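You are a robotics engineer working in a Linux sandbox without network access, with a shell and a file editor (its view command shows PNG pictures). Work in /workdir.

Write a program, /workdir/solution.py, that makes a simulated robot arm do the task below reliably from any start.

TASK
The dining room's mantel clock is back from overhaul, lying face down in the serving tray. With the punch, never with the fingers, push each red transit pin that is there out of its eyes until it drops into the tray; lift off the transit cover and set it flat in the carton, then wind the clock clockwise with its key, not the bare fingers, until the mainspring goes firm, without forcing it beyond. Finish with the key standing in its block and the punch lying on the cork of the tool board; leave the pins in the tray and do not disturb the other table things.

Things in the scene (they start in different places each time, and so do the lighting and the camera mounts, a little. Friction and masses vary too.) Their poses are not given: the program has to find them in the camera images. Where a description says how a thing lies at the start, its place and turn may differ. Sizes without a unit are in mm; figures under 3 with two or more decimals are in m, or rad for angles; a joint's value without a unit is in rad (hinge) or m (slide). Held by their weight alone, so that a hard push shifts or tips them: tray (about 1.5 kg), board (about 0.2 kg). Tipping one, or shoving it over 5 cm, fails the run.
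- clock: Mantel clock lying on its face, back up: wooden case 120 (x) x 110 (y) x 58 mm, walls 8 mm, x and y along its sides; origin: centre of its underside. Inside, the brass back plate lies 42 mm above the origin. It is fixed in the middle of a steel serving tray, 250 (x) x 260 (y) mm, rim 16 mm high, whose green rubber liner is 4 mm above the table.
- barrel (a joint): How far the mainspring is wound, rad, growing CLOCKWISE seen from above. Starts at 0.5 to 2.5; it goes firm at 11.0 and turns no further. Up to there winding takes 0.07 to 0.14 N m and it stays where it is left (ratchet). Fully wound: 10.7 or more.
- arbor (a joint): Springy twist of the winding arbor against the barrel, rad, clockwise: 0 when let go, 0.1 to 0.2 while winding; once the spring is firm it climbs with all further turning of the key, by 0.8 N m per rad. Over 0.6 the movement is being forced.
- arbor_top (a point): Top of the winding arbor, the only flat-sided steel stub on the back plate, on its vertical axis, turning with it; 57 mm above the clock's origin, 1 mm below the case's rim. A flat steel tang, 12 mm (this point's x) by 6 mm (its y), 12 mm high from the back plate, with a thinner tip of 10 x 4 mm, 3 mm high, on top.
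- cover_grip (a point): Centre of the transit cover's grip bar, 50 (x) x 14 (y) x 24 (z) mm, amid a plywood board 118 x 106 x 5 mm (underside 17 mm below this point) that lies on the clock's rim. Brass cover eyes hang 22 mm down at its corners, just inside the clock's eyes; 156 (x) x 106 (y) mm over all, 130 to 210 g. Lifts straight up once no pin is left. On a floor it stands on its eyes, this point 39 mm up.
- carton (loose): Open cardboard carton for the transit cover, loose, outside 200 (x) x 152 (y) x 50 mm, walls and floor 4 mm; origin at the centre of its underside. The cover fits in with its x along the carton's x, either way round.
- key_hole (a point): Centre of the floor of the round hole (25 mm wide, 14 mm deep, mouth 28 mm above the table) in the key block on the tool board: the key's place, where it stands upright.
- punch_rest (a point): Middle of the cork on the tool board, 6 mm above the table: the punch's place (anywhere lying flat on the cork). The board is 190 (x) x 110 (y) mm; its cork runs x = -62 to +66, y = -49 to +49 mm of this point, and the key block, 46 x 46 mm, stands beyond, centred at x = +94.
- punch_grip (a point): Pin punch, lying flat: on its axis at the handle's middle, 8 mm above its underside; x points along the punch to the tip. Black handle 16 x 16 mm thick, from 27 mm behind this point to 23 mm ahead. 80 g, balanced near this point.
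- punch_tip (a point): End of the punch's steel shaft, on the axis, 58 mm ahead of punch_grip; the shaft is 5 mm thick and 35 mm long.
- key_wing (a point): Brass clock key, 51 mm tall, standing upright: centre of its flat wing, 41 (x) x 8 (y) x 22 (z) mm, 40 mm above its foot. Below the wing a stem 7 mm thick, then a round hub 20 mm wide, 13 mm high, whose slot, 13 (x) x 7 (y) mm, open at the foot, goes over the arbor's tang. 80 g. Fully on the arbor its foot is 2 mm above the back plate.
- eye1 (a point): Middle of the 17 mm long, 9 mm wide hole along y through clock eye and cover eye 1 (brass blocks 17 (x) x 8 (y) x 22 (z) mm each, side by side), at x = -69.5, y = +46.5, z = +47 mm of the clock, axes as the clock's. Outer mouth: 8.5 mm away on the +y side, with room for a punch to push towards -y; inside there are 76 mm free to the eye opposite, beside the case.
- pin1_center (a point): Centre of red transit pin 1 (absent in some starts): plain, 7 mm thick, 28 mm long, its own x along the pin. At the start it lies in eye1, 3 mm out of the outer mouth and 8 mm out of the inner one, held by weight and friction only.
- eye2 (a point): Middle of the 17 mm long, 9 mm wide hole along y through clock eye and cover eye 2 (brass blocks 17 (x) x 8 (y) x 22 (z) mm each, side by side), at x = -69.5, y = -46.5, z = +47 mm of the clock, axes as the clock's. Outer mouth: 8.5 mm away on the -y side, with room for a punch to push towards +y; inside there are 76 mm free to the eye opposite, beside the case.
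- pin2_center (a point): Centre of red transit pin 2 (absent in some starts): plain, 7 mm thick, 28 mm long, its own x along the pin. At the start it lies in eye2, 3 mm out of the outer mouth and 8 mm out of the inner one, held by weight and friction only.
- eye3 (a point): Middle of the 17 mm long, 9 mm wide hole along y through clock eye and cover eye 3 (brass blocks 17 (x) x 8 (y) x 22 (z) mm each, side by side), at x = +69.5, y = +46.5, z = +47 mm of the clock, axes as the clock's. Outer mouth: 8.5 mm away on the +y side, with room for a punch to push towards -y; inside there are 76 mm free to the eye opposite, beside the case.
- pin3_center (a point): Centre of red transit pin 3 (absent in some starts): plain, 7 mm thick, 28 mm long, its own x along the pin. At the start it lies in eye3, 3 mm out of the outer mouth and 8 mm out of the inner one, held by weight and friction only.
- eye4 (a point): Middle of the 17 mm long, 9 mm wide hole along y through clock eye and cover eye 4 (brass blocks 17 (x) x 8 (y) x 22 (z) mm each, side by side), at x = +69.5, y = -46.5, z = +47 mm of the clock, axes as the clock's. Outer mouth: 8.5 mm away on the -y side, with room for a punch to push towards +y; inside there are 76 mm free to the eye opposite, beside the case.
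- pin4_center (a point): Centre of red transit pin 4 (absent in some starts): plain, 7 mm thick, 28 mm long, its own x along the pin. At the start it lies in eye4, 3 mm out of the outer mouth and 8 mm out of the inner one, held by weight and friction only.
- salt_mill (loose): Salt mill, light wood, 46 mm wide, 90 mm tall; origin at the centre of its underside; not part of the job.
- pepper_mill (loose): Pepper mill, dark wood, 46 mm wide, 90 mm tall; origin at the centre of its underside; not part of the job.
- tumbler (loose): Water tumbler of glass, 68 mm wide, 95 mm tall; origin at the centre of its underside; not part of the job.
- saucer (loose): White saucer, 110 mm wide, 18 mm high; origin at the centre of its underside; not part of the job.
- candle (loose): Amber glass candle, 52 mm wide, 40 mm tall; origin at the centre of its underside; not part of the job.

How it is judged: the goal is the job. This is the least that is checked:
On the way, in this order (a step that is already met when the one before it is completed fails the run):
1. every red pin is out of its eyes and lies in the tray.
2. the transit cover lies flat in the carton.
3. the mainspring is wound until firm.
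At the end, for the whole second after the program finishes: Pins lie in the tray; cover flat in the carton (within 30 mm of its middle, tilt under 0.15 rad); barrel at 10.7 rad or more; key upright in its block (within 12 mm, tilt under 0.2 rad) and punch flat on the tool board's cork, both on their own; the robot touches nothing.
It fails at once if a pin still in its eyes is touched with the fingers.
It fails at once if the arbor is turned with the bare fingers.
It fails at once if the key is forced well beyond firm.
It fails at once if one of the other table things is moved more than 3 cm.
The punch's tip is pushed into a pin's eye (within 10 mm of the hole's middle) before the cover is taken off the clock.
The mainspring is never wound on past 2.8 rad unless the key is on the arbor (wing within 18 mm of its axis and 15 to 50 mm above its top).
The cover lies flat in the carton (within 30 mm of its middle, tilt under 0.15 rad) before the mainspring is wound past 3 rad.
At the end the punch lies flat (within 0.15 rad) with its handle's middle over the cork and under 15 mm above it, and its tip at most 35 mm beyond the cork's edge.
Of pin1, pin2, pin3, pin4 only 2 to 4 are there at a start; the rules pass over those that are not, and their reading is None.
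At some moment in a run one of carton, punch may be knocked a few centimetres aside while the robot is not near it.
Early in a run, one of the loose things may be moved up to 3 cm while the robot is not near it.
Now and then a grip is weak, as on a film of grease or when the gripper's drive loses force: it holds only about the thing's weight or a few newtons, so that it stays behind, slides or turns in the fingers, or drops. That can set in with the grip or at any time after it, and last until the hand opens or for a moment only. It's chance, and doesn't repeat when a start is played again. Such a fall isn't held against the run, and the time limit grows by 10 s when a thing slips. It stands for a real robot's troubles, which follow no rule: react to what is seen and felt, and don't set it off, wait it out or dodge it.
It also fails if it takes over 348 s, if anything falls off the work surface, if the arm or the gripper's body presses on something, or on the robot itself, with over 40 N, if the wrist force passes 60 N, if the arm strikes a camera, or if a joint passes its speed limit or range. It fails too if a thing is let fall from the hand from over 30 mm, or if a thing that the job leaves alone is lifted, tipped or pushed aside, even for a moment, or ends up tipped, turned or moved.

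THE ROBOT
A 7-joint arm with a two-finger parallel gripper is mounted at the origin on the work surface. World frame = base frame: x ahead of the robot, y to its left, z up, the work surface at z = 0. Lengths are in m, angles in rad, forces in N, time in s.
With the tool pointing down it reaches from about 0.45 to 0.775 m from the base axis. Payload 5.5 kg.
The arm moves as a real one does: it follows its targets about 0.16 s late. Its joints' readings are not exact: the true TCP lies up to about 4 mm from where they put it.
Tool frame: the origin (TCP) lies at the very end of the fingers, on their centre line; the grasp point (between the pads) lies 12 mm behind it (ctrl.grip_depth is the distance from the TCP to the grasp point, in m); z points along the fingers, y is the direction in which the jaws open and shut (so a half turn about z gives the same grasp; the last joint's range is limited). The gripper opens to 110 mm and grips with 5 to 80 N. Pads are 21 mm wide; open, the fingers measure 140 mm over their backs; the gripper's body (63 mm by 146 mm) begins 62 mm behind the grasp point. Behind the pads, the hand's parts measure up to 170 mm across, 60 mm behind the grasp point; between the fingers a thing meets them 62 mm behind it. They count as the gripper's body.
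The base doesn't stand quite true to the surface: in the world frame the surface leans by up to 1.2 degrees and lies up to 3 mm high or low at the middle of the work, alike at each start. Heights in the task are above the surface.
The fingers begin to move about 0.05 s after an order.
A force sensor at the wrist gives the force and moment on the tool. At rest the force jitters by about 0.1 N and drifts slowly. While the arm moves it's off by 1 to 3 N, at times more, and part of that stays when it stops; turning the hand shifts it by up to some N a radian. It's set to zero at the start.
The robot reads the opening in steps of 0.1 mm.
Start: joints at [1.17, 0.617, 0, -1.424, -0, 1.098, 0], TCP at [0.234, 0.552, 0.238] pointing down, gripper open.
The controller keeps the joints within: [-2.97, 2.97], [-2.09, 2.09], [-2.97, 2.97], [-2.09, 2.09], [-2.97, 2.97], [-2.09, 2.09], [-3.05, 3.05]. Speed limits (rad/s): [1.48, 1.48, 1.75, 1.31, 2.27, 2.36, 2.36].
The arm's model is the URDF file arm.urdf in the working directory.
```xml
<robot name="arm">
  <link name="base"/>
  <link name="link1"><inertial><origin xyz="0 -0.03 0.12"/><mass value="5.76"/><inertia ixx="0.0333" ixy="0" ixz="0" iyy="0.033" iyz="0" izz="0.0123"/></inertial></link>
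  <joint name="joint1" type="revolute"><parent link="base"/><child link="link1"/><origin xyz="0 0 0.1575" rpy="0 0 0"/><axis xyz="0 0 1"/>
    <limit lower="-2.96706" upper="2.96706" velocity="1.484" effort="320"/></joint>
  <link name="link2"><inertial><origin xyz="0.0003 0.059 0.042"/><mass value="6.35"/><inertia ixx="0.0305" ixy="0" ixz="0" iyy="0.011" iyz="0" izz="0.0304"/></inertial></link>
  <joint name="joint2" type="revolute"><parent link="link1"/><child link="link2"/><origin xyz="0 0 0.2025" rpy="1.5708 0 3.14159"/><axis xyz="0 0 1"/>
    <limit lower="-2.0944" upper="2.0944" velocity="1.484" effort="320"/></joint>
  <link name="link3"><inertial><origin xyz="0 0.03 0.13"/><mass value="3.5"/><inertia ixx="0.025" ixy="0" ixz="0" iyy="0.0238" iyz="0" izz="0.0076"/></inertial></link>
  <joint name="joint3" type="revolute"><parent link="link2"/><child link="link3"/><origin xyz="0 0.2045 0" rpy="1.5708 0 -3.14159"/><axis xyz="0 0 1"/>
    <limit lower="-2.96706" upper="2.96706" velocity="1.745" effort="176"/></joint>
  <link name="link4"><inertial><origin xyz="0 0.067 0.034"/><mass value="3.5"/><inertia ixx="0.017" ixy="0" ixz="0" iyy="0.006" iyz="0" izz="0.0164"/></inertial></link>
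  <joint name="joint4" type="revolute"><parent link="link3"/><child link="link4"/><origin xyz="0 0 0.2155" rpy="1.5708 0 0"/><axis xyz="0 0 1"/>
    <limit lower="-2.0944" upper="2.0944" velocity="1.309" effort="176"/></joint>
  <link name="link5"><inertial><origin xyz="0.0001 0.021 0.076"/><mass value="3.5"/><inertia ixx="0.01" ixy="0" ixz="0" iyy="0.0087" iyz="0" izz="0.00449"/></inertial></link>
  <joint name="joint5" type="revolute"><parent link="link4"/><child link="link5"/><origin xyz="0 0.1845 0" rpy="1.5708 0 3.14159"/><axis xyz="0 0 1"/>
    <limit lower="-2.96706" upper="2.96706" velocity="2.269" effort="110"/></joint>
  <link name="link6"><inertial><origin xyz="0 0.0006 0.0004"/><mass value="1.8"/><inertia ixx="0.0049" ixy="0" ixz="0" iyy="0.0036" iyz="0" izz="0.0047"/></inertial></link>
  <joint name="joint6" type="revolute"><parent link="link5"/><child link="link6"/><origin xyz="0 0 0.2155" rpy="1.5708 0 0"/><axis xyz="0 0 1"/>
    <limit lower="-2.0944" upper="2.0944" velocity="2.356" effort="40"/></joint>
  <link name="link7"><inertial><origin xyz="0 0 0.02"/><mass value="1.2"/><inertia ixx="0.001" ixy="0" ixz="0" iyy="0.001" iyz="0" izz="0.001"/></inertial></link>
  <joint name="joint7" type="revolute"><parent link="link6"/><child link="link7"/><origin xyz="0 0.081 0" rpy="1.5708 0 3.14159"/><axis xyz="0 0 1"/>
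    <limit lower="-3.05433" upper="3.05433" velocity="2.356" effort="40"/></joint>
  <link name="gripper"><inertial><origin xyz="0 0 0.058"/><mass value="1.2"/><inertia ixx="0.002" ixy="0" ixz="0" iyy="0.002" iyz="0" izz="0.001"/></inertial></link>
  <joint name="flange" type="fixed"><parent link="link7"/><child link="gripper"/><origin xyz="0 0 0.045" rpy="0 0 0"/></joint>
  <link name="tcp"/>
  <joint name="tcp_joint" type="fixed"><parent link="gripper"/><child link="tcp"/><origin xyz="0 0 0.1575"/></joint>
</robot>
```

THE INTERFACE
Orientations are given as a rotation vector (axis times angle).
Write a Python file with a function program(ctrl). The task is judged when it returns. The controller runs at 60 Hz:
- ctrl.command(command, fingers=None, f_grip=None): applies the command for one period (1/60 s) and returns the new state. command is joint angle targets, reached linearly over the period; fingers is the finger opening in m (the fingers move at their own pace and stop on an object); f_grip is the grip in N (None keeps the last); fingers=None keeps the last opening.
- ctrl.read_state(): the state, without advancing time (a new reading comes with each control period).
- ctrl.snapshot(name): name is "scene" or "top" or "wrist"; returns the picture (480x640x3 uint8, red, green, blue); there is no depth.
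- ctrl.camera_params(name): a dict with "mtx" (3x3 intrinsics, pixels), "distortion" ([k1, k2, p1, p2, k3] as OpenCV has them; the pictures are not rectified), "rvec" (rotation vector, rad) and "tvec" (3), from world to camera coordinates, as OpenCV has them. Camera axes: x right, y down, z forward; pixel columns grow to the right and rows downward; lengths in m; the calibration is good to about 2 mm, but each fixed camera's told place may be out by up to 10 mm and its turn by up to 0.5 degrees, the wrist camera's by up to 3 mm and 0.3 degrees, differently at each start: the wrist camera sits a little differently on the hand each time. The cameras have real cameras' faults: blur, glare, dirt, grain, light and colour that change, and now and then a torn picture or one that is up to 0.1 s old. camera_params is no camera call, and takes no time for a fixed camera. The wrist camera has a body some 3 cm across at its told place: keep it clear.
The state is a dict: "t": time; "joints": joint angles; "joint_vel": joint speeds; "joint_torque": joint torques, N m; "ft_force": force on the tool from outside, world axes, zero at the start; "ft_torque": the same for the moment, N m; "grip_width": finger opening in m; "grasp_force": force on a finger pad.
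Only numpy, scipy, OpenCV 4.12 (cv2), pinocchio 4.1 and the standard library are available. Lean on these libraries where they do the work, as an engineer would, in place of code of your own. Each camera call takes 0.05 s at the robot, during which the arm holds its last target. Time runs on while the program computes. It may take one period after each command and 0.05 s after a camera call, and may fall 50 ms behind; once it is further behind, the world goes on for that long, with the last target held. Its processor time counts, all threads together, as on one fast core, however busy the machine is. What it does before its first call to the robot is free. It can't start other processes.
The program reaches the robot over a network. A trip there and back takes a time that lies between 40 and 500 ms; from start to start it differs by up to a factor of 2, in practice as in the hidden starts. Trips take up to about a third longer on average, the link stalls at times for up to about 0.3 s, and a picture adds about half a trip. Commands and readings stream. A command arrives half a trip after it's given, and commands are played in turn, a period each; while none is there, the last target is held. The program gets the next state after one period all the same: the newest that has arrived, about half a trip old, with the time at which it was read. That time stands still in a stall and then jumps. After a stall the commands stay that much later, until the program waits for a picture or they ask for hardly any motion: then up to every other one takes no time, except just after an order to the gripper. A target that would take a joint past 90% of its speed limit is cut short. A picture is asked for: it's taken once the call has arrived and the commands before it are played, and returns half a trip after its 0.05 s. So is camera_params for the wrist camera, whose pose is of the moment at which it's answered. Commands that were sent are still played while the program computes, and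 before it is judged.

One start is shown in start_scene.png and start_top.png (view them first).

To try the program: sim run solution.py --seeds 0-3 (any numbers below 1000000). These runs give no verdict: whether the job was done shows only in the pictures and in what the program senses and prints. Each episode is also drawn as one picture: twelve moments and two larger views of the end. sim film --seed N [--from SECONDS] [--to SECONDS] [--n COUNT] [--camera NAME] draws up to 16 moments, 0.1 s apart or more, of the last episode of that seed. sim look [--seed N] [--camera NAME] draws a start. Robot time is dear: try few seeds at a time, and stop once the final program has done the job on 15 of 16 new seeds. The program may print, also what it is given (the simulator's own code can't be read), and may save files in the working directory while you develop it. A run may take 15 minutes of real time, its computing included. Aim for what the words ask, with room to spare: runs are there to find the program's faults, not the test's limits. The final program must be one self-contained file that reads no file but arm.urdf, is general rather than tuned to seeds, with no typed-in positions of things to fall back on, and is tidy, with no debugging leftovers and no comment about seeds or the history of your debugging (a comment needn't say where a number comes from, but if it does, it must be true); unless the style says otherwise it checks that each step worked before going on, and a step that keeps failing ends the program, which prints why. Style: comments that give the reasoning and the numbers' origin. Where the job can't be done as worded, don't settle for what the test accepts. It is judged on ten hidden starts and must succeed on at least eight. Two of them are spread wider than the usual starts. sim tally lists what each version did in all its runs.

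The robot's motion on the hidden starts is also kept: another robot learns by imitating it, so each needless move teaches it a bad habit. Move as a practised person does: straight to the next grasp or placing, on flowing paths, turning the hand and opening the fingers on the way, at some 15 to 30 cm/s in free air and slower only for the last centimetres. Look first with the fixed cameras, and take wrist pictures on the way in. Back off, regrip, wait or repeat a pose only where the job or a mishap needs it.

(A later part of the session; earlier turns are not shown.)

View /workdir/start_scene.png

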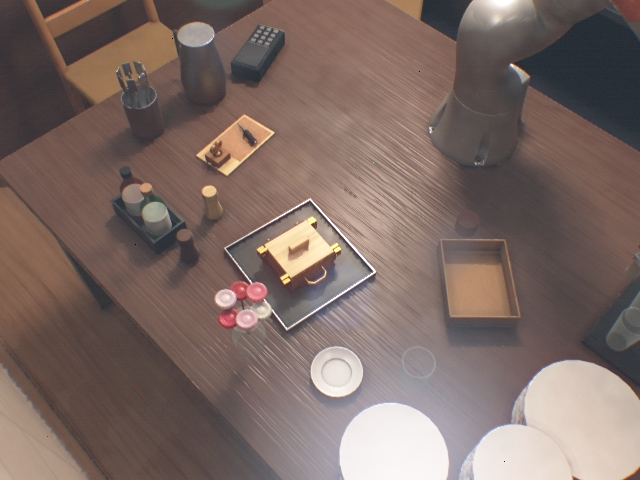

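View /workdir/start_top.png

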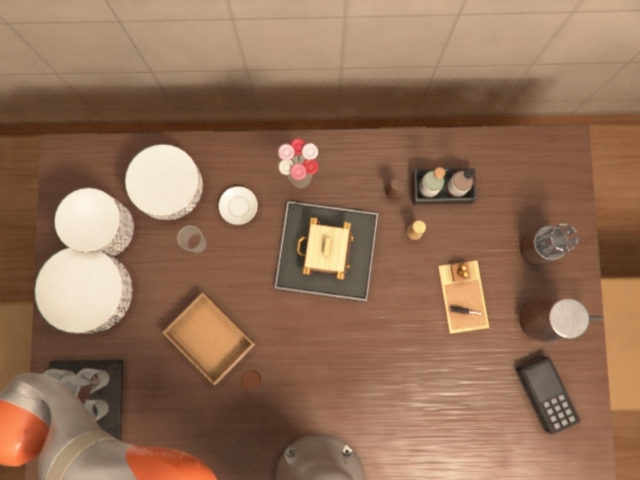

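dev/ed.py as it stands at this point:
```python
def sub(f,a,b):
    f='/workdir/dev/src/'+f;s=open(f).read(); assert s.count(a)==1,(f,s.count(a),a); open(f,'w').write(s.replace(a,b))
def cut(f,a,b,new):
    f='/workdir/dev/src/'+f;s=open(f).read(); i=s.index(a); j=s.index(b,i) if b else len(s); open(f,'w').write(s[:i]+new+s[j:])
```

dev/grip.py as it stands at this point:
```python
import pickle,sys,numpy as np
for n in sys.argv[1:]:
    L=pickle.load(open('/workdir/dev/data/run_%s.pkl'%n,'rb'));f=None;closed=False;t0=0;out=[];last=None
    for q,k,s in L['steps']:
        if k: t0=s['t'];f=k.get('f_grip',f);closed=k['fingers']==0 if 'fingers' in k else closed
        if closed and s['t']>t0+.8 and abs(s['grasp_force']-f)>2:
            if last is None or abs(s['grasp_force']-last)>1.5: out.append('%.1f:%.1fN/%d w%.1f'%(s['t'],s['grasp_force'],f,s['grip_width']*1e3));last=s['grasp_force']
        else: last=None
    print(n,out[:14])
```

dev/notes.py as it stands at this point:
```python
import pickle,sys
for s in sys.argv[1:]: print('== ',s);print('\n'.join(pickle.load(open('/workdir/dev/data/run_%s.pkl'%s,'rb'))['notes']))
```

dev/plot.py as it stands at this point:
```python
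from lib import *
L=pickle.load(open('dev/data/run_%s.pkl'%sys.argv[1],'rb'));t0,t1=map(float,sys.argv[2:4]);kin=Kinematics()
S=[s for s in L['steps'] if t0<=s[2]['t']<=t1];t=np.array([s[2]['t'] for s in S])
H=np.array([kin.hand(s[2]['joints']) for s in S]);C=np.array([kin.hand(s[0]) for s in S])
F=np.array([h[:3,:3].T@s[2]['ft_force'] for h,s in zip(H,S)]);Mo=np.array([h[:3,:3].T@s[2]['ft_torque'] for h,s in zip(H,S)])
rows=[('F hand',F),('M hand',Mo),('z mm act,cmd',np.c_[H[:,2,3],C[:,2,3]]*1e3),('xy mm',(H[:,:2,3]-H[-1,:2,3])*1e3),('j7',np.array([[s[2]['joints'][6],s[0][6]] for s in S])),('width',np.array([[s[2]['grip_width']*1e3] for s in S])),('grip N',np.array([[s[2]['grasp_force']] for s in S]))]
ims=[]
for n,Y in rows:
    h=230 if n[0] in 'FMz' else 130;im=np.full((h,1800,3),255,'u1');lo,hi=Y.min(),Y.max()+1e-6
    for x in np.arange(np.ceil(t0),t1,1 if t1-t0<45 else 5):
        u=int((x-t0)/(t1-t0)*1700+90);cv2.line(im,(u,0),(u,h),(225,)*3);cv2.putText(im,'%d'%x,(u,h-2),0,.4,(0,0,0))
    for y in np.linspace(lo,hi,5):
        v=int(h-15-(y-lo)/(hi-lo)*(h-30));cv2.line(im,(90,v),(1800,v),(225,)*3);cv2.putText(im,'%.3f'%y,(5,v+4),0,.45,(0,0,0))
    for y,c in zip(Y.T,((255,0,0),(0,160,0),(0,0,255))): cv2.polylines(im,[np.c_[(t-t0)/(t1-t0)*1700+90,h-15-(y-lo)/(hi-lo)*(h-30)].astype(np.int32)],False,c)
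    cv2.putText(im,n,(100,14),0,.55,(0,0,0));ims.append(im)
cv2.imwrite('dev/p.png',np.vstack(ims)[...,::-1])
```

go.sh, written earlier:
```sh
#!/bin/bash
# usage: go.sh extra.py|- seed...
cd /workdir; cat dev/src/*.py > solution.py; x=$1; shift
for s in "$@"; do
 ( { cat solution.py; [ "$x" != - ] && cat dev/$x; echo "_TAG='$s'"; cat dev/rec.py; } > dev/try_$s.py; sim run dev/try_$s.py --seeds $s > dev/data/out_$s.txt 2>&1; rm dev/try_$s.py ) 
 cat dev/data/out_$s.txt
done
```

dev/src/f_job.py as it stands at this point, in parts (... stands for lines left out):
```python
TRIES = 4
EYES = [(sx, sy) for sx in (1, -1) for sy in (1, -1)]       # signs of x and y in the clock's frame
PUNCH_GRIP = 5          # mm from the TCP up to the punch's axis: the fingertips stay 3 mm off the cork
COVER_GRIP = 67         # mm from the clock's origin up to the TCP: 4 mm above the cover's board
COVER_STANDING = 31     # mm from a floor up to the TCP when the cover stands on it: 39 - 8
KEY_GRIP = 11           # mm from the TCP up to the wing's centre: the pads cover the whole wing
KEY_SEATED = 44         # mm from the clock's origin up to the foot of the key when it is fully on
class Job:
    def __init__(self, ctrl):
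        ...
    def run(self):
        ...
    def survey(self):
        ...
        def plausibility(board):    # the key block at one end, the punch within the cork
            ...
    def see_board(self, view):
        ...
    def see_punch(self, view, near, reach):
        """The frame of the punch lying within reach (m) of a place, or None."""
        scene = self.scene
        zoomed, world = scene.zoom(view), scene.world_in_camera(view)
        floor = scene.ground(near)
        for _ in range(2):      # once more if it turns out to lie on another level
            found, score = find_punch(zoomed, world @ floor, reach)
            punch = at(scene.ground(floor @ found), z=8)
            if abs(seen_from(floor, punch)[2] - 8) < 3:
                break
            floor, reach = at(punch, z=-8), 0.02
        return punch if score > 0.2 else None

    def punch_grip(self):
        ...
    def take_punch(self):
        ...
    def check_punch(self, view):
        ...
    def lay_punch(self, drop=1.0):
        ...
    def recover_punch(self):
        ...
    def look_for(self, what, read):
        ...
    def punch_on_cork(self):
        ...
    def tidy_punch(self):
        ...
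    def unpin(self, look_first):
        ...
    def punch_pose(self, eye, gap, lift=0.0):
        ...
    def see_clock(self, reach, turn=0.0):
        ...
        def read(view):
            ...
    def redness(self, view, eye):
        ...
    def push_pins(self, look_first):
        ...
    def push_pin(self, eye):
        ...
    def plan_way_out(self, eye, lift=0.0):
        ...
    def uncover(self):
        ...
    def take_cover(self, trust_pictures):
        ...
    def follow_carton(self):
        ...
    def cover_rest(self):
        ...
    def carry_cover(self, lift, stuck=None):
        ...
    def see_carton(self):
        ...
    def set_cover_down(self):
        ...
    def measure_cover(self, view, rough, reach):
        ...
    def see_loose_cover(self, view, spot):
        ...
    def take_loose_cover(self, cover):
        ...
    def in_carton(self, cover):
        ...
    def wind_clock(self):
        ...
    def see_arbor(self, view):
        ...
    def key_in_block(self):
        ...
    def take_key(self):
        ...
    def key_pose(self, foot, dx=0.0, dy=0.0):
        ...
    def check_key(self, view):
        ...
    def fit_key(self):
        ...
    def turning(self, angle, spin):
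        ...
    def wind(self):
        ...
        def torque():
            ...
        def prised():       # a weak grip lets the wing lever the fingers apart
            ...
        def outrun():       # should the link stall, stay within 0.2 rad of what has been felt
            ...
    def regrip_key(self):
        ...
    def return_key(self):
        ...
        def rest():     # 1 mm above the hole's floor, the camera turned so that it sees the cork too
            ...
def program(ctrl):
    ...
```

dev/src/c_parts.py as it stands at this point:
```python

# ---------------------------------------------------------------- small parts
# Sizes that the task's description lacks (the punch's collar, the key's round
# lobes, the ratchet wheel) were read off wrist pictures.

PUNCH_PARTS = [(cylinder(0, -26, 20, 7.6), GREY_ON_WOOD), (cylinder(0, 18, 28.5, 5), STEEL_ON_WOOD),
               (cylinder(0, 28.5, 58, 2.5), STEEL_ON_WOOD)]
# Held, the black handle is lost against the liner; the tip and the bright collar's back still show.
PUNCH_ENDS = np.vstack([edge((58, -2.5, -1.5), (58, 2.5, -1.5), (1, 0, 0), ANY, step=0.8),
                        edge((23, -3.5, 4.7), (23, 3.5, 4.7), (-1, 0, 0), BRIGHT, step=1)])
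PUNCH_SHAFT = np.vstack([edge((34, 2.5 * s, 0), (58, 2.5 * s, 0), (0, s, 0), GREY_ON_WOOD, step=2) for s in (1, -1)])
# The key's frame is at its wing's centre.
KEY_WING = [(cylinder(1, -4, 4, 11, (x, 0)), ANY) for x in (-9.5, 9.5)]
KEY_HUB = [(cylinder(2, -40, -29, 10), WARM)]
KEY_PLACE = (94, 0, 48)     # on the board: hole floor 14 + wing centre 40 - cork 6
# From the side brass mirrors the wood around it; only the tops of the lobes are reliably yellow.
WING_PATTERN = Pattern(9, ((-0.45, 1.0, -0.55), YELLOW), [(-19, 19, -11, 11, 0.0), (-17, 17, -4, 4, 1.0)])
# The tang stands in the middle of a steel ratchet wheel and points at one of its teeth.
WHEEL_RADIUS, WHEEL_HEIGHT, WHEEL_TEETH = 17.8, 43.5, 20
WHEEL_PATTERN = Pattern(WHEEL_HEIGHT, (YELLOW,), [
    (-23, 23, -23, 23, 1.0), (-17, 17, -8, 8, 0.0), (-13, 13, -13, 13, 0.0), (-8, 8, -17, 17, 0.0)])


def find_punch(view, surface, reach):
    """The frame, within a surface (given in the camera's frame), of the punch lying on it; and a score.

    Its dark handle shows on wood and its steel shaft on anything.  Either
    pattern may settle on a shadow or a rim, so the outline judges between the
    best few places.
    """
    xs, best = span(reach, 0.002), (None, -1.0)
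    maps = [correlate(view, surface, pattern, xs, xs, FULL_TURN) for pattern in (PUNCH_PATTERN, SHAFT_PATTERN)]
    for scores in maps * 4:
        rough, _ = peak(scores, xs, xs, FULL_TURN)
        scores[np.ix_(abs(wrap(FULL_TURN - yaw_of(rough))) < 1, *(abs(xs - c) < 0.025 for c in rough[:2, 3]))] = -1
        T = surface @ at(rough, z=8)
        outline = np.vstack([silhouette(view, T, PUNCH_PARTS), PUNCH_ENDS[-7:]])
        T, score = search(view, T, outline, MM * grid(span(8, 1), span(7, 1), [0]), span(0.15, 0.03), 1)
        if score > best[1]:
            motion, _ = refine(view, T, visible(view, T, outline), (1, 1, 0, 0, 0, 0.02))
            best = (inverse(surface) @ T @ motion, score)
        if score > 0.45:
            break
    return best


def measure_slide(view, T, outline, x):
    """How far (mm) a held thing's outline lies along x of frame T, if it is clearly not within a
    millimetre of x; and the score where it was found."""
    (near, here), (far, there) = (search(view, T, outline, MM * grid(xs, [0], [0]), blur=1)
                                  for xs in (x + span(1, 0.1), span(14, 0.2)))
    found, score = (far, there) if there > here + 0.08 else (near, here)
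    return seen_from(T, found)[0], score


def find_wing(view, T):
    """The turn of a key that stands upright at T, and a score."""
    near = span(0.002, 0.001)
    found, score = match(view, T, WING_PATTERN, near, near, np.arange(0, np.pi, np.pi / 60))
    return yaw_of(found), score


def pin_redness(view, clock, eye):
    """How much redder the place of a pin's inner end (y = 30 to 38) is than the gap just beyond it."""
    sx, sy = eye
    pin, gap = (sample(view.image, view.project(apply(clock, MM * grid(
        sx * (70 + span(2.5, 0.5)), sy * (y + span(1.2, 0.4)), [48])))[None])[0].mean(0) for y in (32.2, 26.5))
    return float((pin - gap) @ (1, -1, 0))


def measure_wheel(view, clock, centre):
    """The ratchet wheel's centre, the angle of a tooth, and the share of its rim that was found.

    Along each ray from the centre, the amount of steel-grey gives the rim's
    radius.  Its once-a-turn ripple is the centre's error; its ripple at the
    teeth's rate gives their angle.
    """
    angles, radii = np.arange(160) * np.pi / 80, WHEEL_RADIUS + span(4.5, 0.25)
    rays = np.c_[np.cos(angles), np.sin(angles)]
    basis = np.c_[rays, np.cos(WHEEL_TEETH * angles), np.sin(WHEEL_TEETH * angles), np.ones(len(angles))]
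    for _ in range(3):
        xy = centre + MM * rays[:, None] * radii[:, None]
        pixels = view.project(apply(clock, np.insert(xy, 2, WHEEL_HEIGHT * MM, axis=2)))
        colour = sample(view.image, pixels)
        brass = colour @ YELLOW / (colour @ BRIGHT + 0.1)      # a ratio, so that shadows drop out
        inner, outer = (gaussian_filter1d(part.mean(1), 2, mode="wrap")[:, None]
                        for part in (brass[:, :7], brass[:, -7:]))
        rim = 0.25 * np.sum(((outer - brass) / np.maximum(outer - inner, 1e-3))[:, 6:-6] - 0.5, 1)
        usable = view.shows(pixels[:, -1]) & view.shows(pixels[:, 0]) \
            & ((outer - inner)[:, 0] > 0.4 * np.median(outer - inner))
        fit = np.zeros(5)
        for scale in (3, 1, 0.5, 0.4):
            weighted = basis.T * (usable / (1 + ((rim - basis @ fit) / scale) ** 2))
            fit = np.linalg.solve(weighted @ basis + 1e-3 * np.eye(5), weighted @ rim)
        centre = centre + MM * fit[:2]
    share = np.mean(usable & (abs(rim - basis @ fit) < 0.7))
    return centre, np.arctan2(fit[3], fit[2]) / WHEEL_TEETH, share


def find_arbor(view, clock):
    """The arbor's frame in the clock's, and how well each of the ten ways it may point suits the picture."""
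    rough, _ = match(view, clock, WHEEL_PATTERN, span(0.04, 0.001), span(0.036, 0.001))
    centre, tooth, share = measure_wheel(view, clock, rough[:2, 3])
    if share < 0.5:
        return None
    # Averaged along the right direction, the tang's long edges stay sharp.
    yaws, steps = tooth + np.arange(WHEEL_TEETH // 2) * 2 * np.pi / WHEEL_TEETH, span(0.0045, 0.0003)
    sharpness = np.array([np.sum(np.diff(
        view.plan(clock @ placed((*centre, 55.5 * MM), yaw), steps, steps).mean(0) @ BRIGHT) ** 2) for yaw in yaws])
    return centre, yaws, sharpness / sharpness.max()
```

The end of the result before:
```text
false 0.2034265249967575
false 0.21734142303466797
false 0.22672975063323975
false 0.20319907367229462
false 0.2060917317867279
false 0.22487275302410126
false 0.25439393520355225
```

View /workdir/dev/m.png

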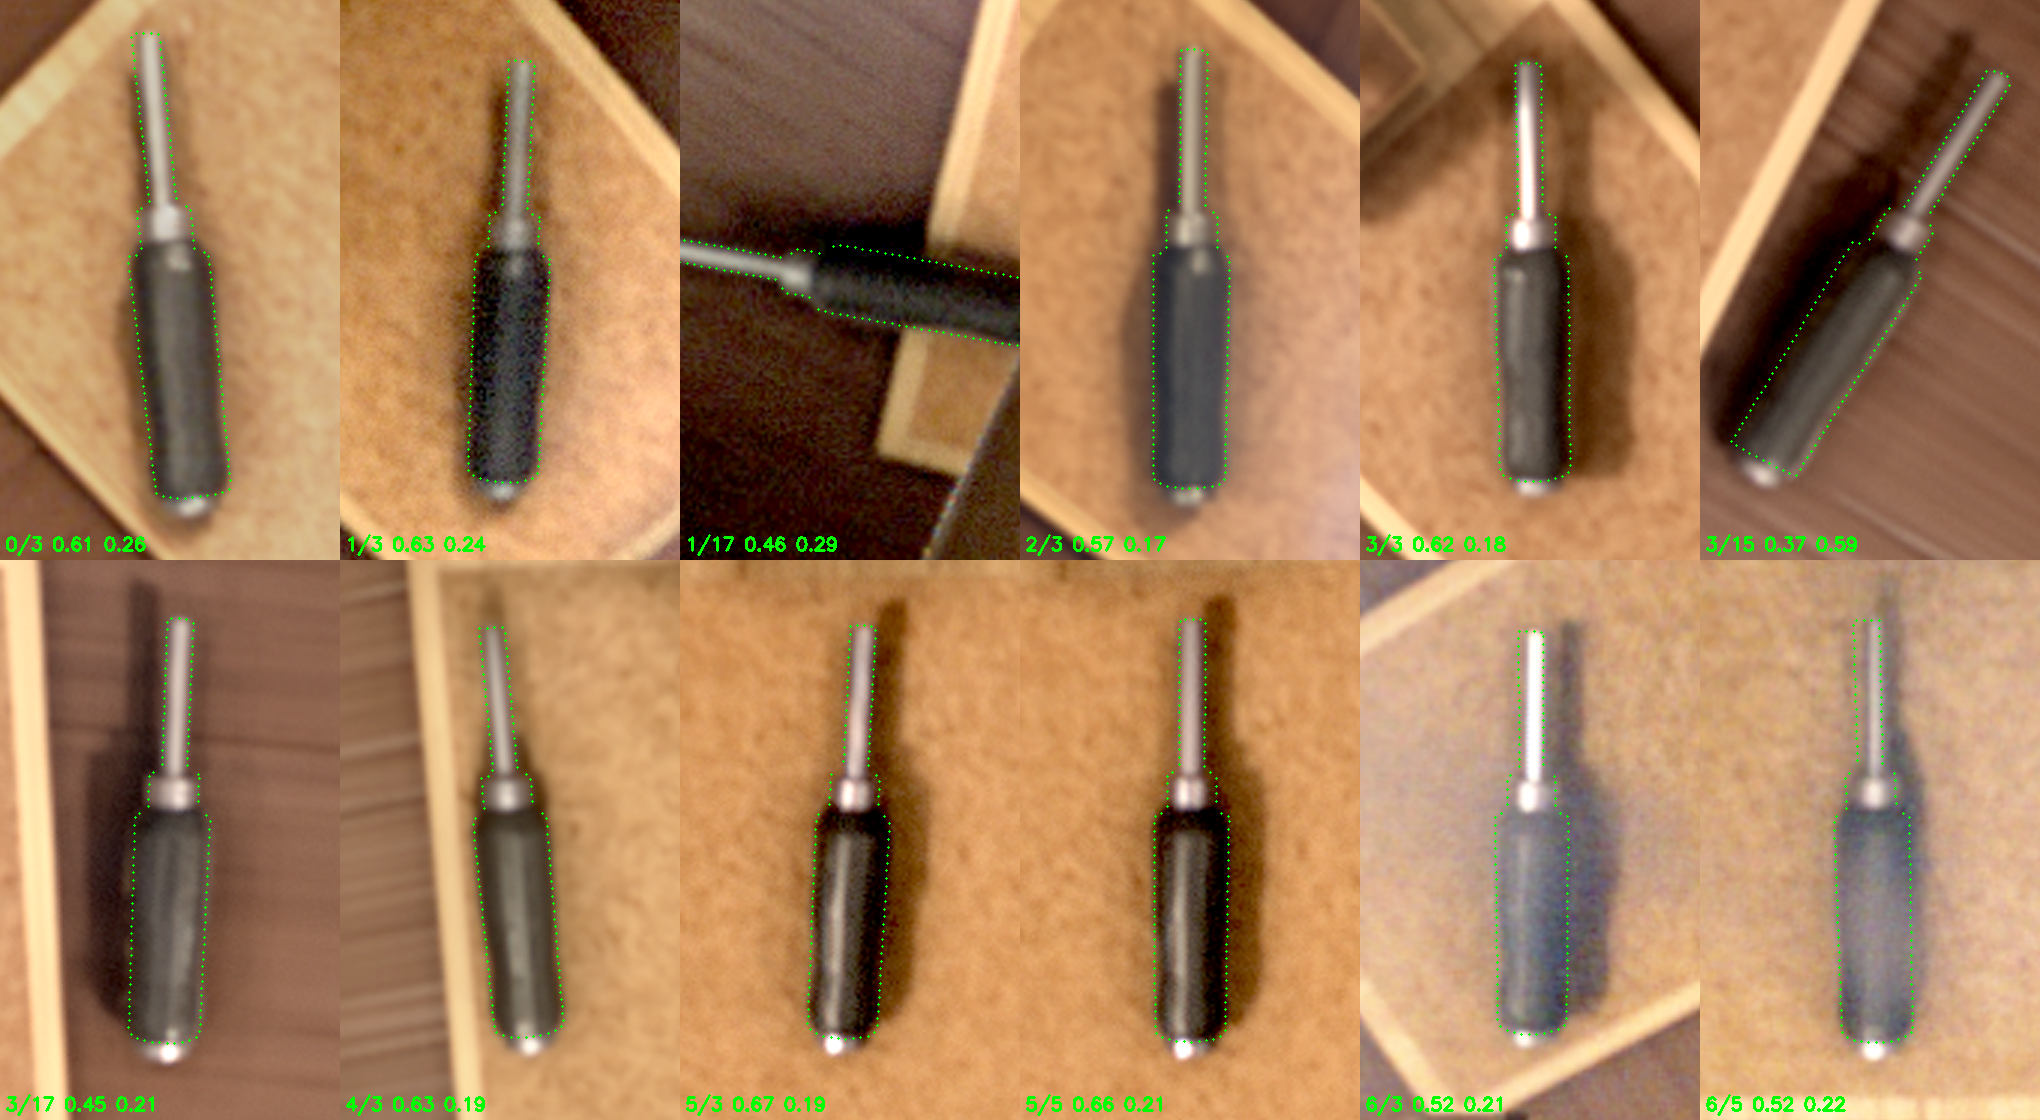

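```bash
cd /workdir/dev; python3 - <<'E'
from ed import *
sub('f_job.py','score > 0.2 else','score > 0.27 else');sub('c_parts.py','score > 0.45:','score > 0.4:')
E
cat > brief.sh <<'E'
cd /workdir/dev; python3 grip.py "$@"; python3 notes.py "$@" | grep -v "> None\|redness\|measure_wheel\|> True\|lower.*> 0.000\|punch_grip\|see_punch\|see_carton\|set_cover_down" | cut -c1-190
E
./go.sh x2.py 6 7 8; bash brief.sh 6 7 8
```

```text
seed 6: ran (96.65 s, 2.73 s of it while the program computed)
  peaks (forces smoothed over 0.04 s; joint_speed as a share of its limit): {'wrist_N': 5.07, 'joint_speed': 0.7}
  printed:
    z walls [ 1.53 -2.86]
    z walls [ 1.8  -2.45]
    Done: pins in the tray, cover in the carton, clock wound, key and punch put back.
seed 6 drawn, picture: /workdir/pics/film_26_6.png
1 run
seed 7: ran (95.15 s, 2.59 s of it while the program computed)
  peaks (forces smoothed over 0.04 s; joint_speed as a share of its limit): {'wrist_N': 5.18, 'joint_speed': 0.7}
  printed:
    z walls [ 2.32 -2.03]
    z walls [ 2.74 -1.64]
    Done: pins in the tray, cover in the carton, clock wound, key and punch put back.
seed 7 drawn, picture: /workdir/pics/film_27_7.png
1 run
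seed 8: ran (102.78 s, 2.65 s of it while the program computed)
  peaks (forces smoothed over 0.04 s; joint_speed as a share of its limit): {'wrist_N': 4.22, 'joint_speed': 0.7}
  printed:
    z walls [ 2.   -2.42]
    z walls [ 2.17 -2.16]
    Done: pins in the tray, cover in the carton, clock wound, key and punch put back.
seed 8 drawn, picture: /workdir/pics/film_28_8.png
1 run
6 []
7 ['63.9:28.6N/35 w7.8', '64.0:22.5N/35 w8.0', '64.0:20.0N/35 w8.0', '64.0:18.2N/35 w8.0', '75.5:15.1N/35 w8.0', '82.8:32.6N/35 w7.8', '82.8:31.0N/35 w7.8']
8 []
==  6
   7.4 find_wing  -> (2.618, 0.693)
         low share 0.68 of 124
   7.4 find_punch 0.080 -> (T[6.6 3.5 8. ] yaw -0.038, 0.561)
  12.7 measure_slide 0 -> (0.200, 0.586)
  14.6 measure_slide 0.200 -> (0.300, 0.683)
  27.3 measure_slide 0.200 -> (0.300, 0.761)
  31.2 measure_slide 0.200 -> (0.300, 0.738)
  56.5 measure_cover 0.008 -> T[393.9 466.3 -20. ] yaw -0.780
  59.6 find_arbor  -> ([-0.0116  0.0118], [-0.04  0.27  0.58  0.9   1.21  1.53  1.84  2.16  2.47  2.78], [0.14 0.33 0.57 1.   0.4  0.22 0.17 0.12 0.08 0.14])
  62.3 find_wing  -> (2.618, 0.570)
  67.2 measure_slide 0 -> (0.000, 0.143)
         low share 0.48 of 54
  67.2 find_arbor  -> ([-0.0127  0.0123], [-0.04  0.28  0.59  0.9   1.22  1.53  1.85  2.16  2.47  2.79], [0.08 0.24 0.55 1.   0.65 0.36 0.17 0.07 0.03 0.03])
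         low share 0.67 of 147
  91.5 find_punch 0.110 -> (T[14.1 -0.   8. ] yaw -3.131, 0.571)
  95.0 find_wing  -> (0.000, 0.572)
==  7
   7.2 find_wing  -> (1.937, 0.693)
         low share 0.67 of 128
   7.2 find_punch 0.080 -> (T[-1.7  0.2  8. ] yaw 0.077, 0.597)
  12.7 measure_slide 0 -> (-0.300, 0.518)
  14.4 measure_slide -0.300 -> (-0.200, 0.617)
  26.9 measure_slide -0.300 -> (-0.400, 0.578)
  30.8 measure_slide -0.300 -> (-0.300, 0.573)
  55.7 measure_cover 0.008 -> T[346.3 241.8 -24.3] yaw -0.242
  58.5 find_arbor  -> ([ 0.0122 -0.0118], [0.03 0.35 0.66 0.97 1.29 1.6  1.92 2.23 2.54 2.86], [0.07 0.11 0.32 0.61 1.   0.57 0.26 0.18 0.13 0.09])
  61.0 find_wing  -> (1.990, 0.679)
  65.7 measure_slide 0 -> (-0.100, 0.586)
  65.7 find_arbor  -> ([ 0.013  -0.0121], [0.03 0.35 0.66 0.97 1.29 1.6  1.92 2.23 2.55 2.86], [0.03 0.09 0.25 0.62 1.   0.65 0.33 0.18 0.09 0.06])
         low share 0.64 of 146
  90.3 find_punch 0.110 -> (T[16.1 -0.1  8. ] yaw -3.142, 0.566)
  93.5 find_wing  -> (0.000, 0.791)
==  8
   7.1 find_wing  -> (0.524, 0.658)
         low share 0.65 of 130
   7.1 find_punch 0.080 -> (T[2.5 1.6 8. ] yaw 0.081, 0.630)
  12.8 measure_slide 0 -> (1.000, 0.619)
  14.5 measure_slide 1.000 -> (0.600, 0.650)
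  27.1 measure_slide 1.000 -> (1.000, 0.677)
  52.3 measure_cover 0.008 -> T[596.5 395.6 -23. ] yaw 2.073
  55.5 find_arbor  -> ([-0.0124  0.0121], [0.01 0.33 0.64 0.95 1.27 1.58 1.9  2.21 2.52 2.84], [0.08 0.04 0.05 0.11 0.26 0.59 1.   0.6  0.29 0.14])
  58.5 find_wing  -> (0.524, 0.695)
  63.7 measure_slide 0 -> (0.100, 0.560)
  63.7 find_arbor  -> ([-0.0127  0.012 ], [0.01 0.33 0.64 0.95 1.27 1.58 1.9  2.21 2.52 2.84], [0.06 0.02 0.05 0.11 0.25 0.5  1.   0.53 0.25 0.12])
         low share 0.50 of 138
  91.1 find_punch 0.110 -> (T[19.9 76.1  8. ] yaw 3.086, 0.549)
         low share 0.60 of 127
         low share 0.49 of 136
  91.1 find_punch 0.020 -> (T[ 0.5 -2.6  8. ] yaw 0.007, 0.546)
  93.2 punch_on_cork  -> False
  93.2 punch_on_cork  -> False
  95.0 find_punch 0.080 -> (T[-0.3 -0.2  8. ] yaw -0.004, 0.472)
 101.1 find_punch 0.050 -> (T[0.4 0.1 8. ] yaw -0.008, 0.586)
```

View /workdir/pics/film_28_8.png

```bash
cd /workdir/dev; python3 plot.py 7 62 90
```

View /workdir/dev/p.png

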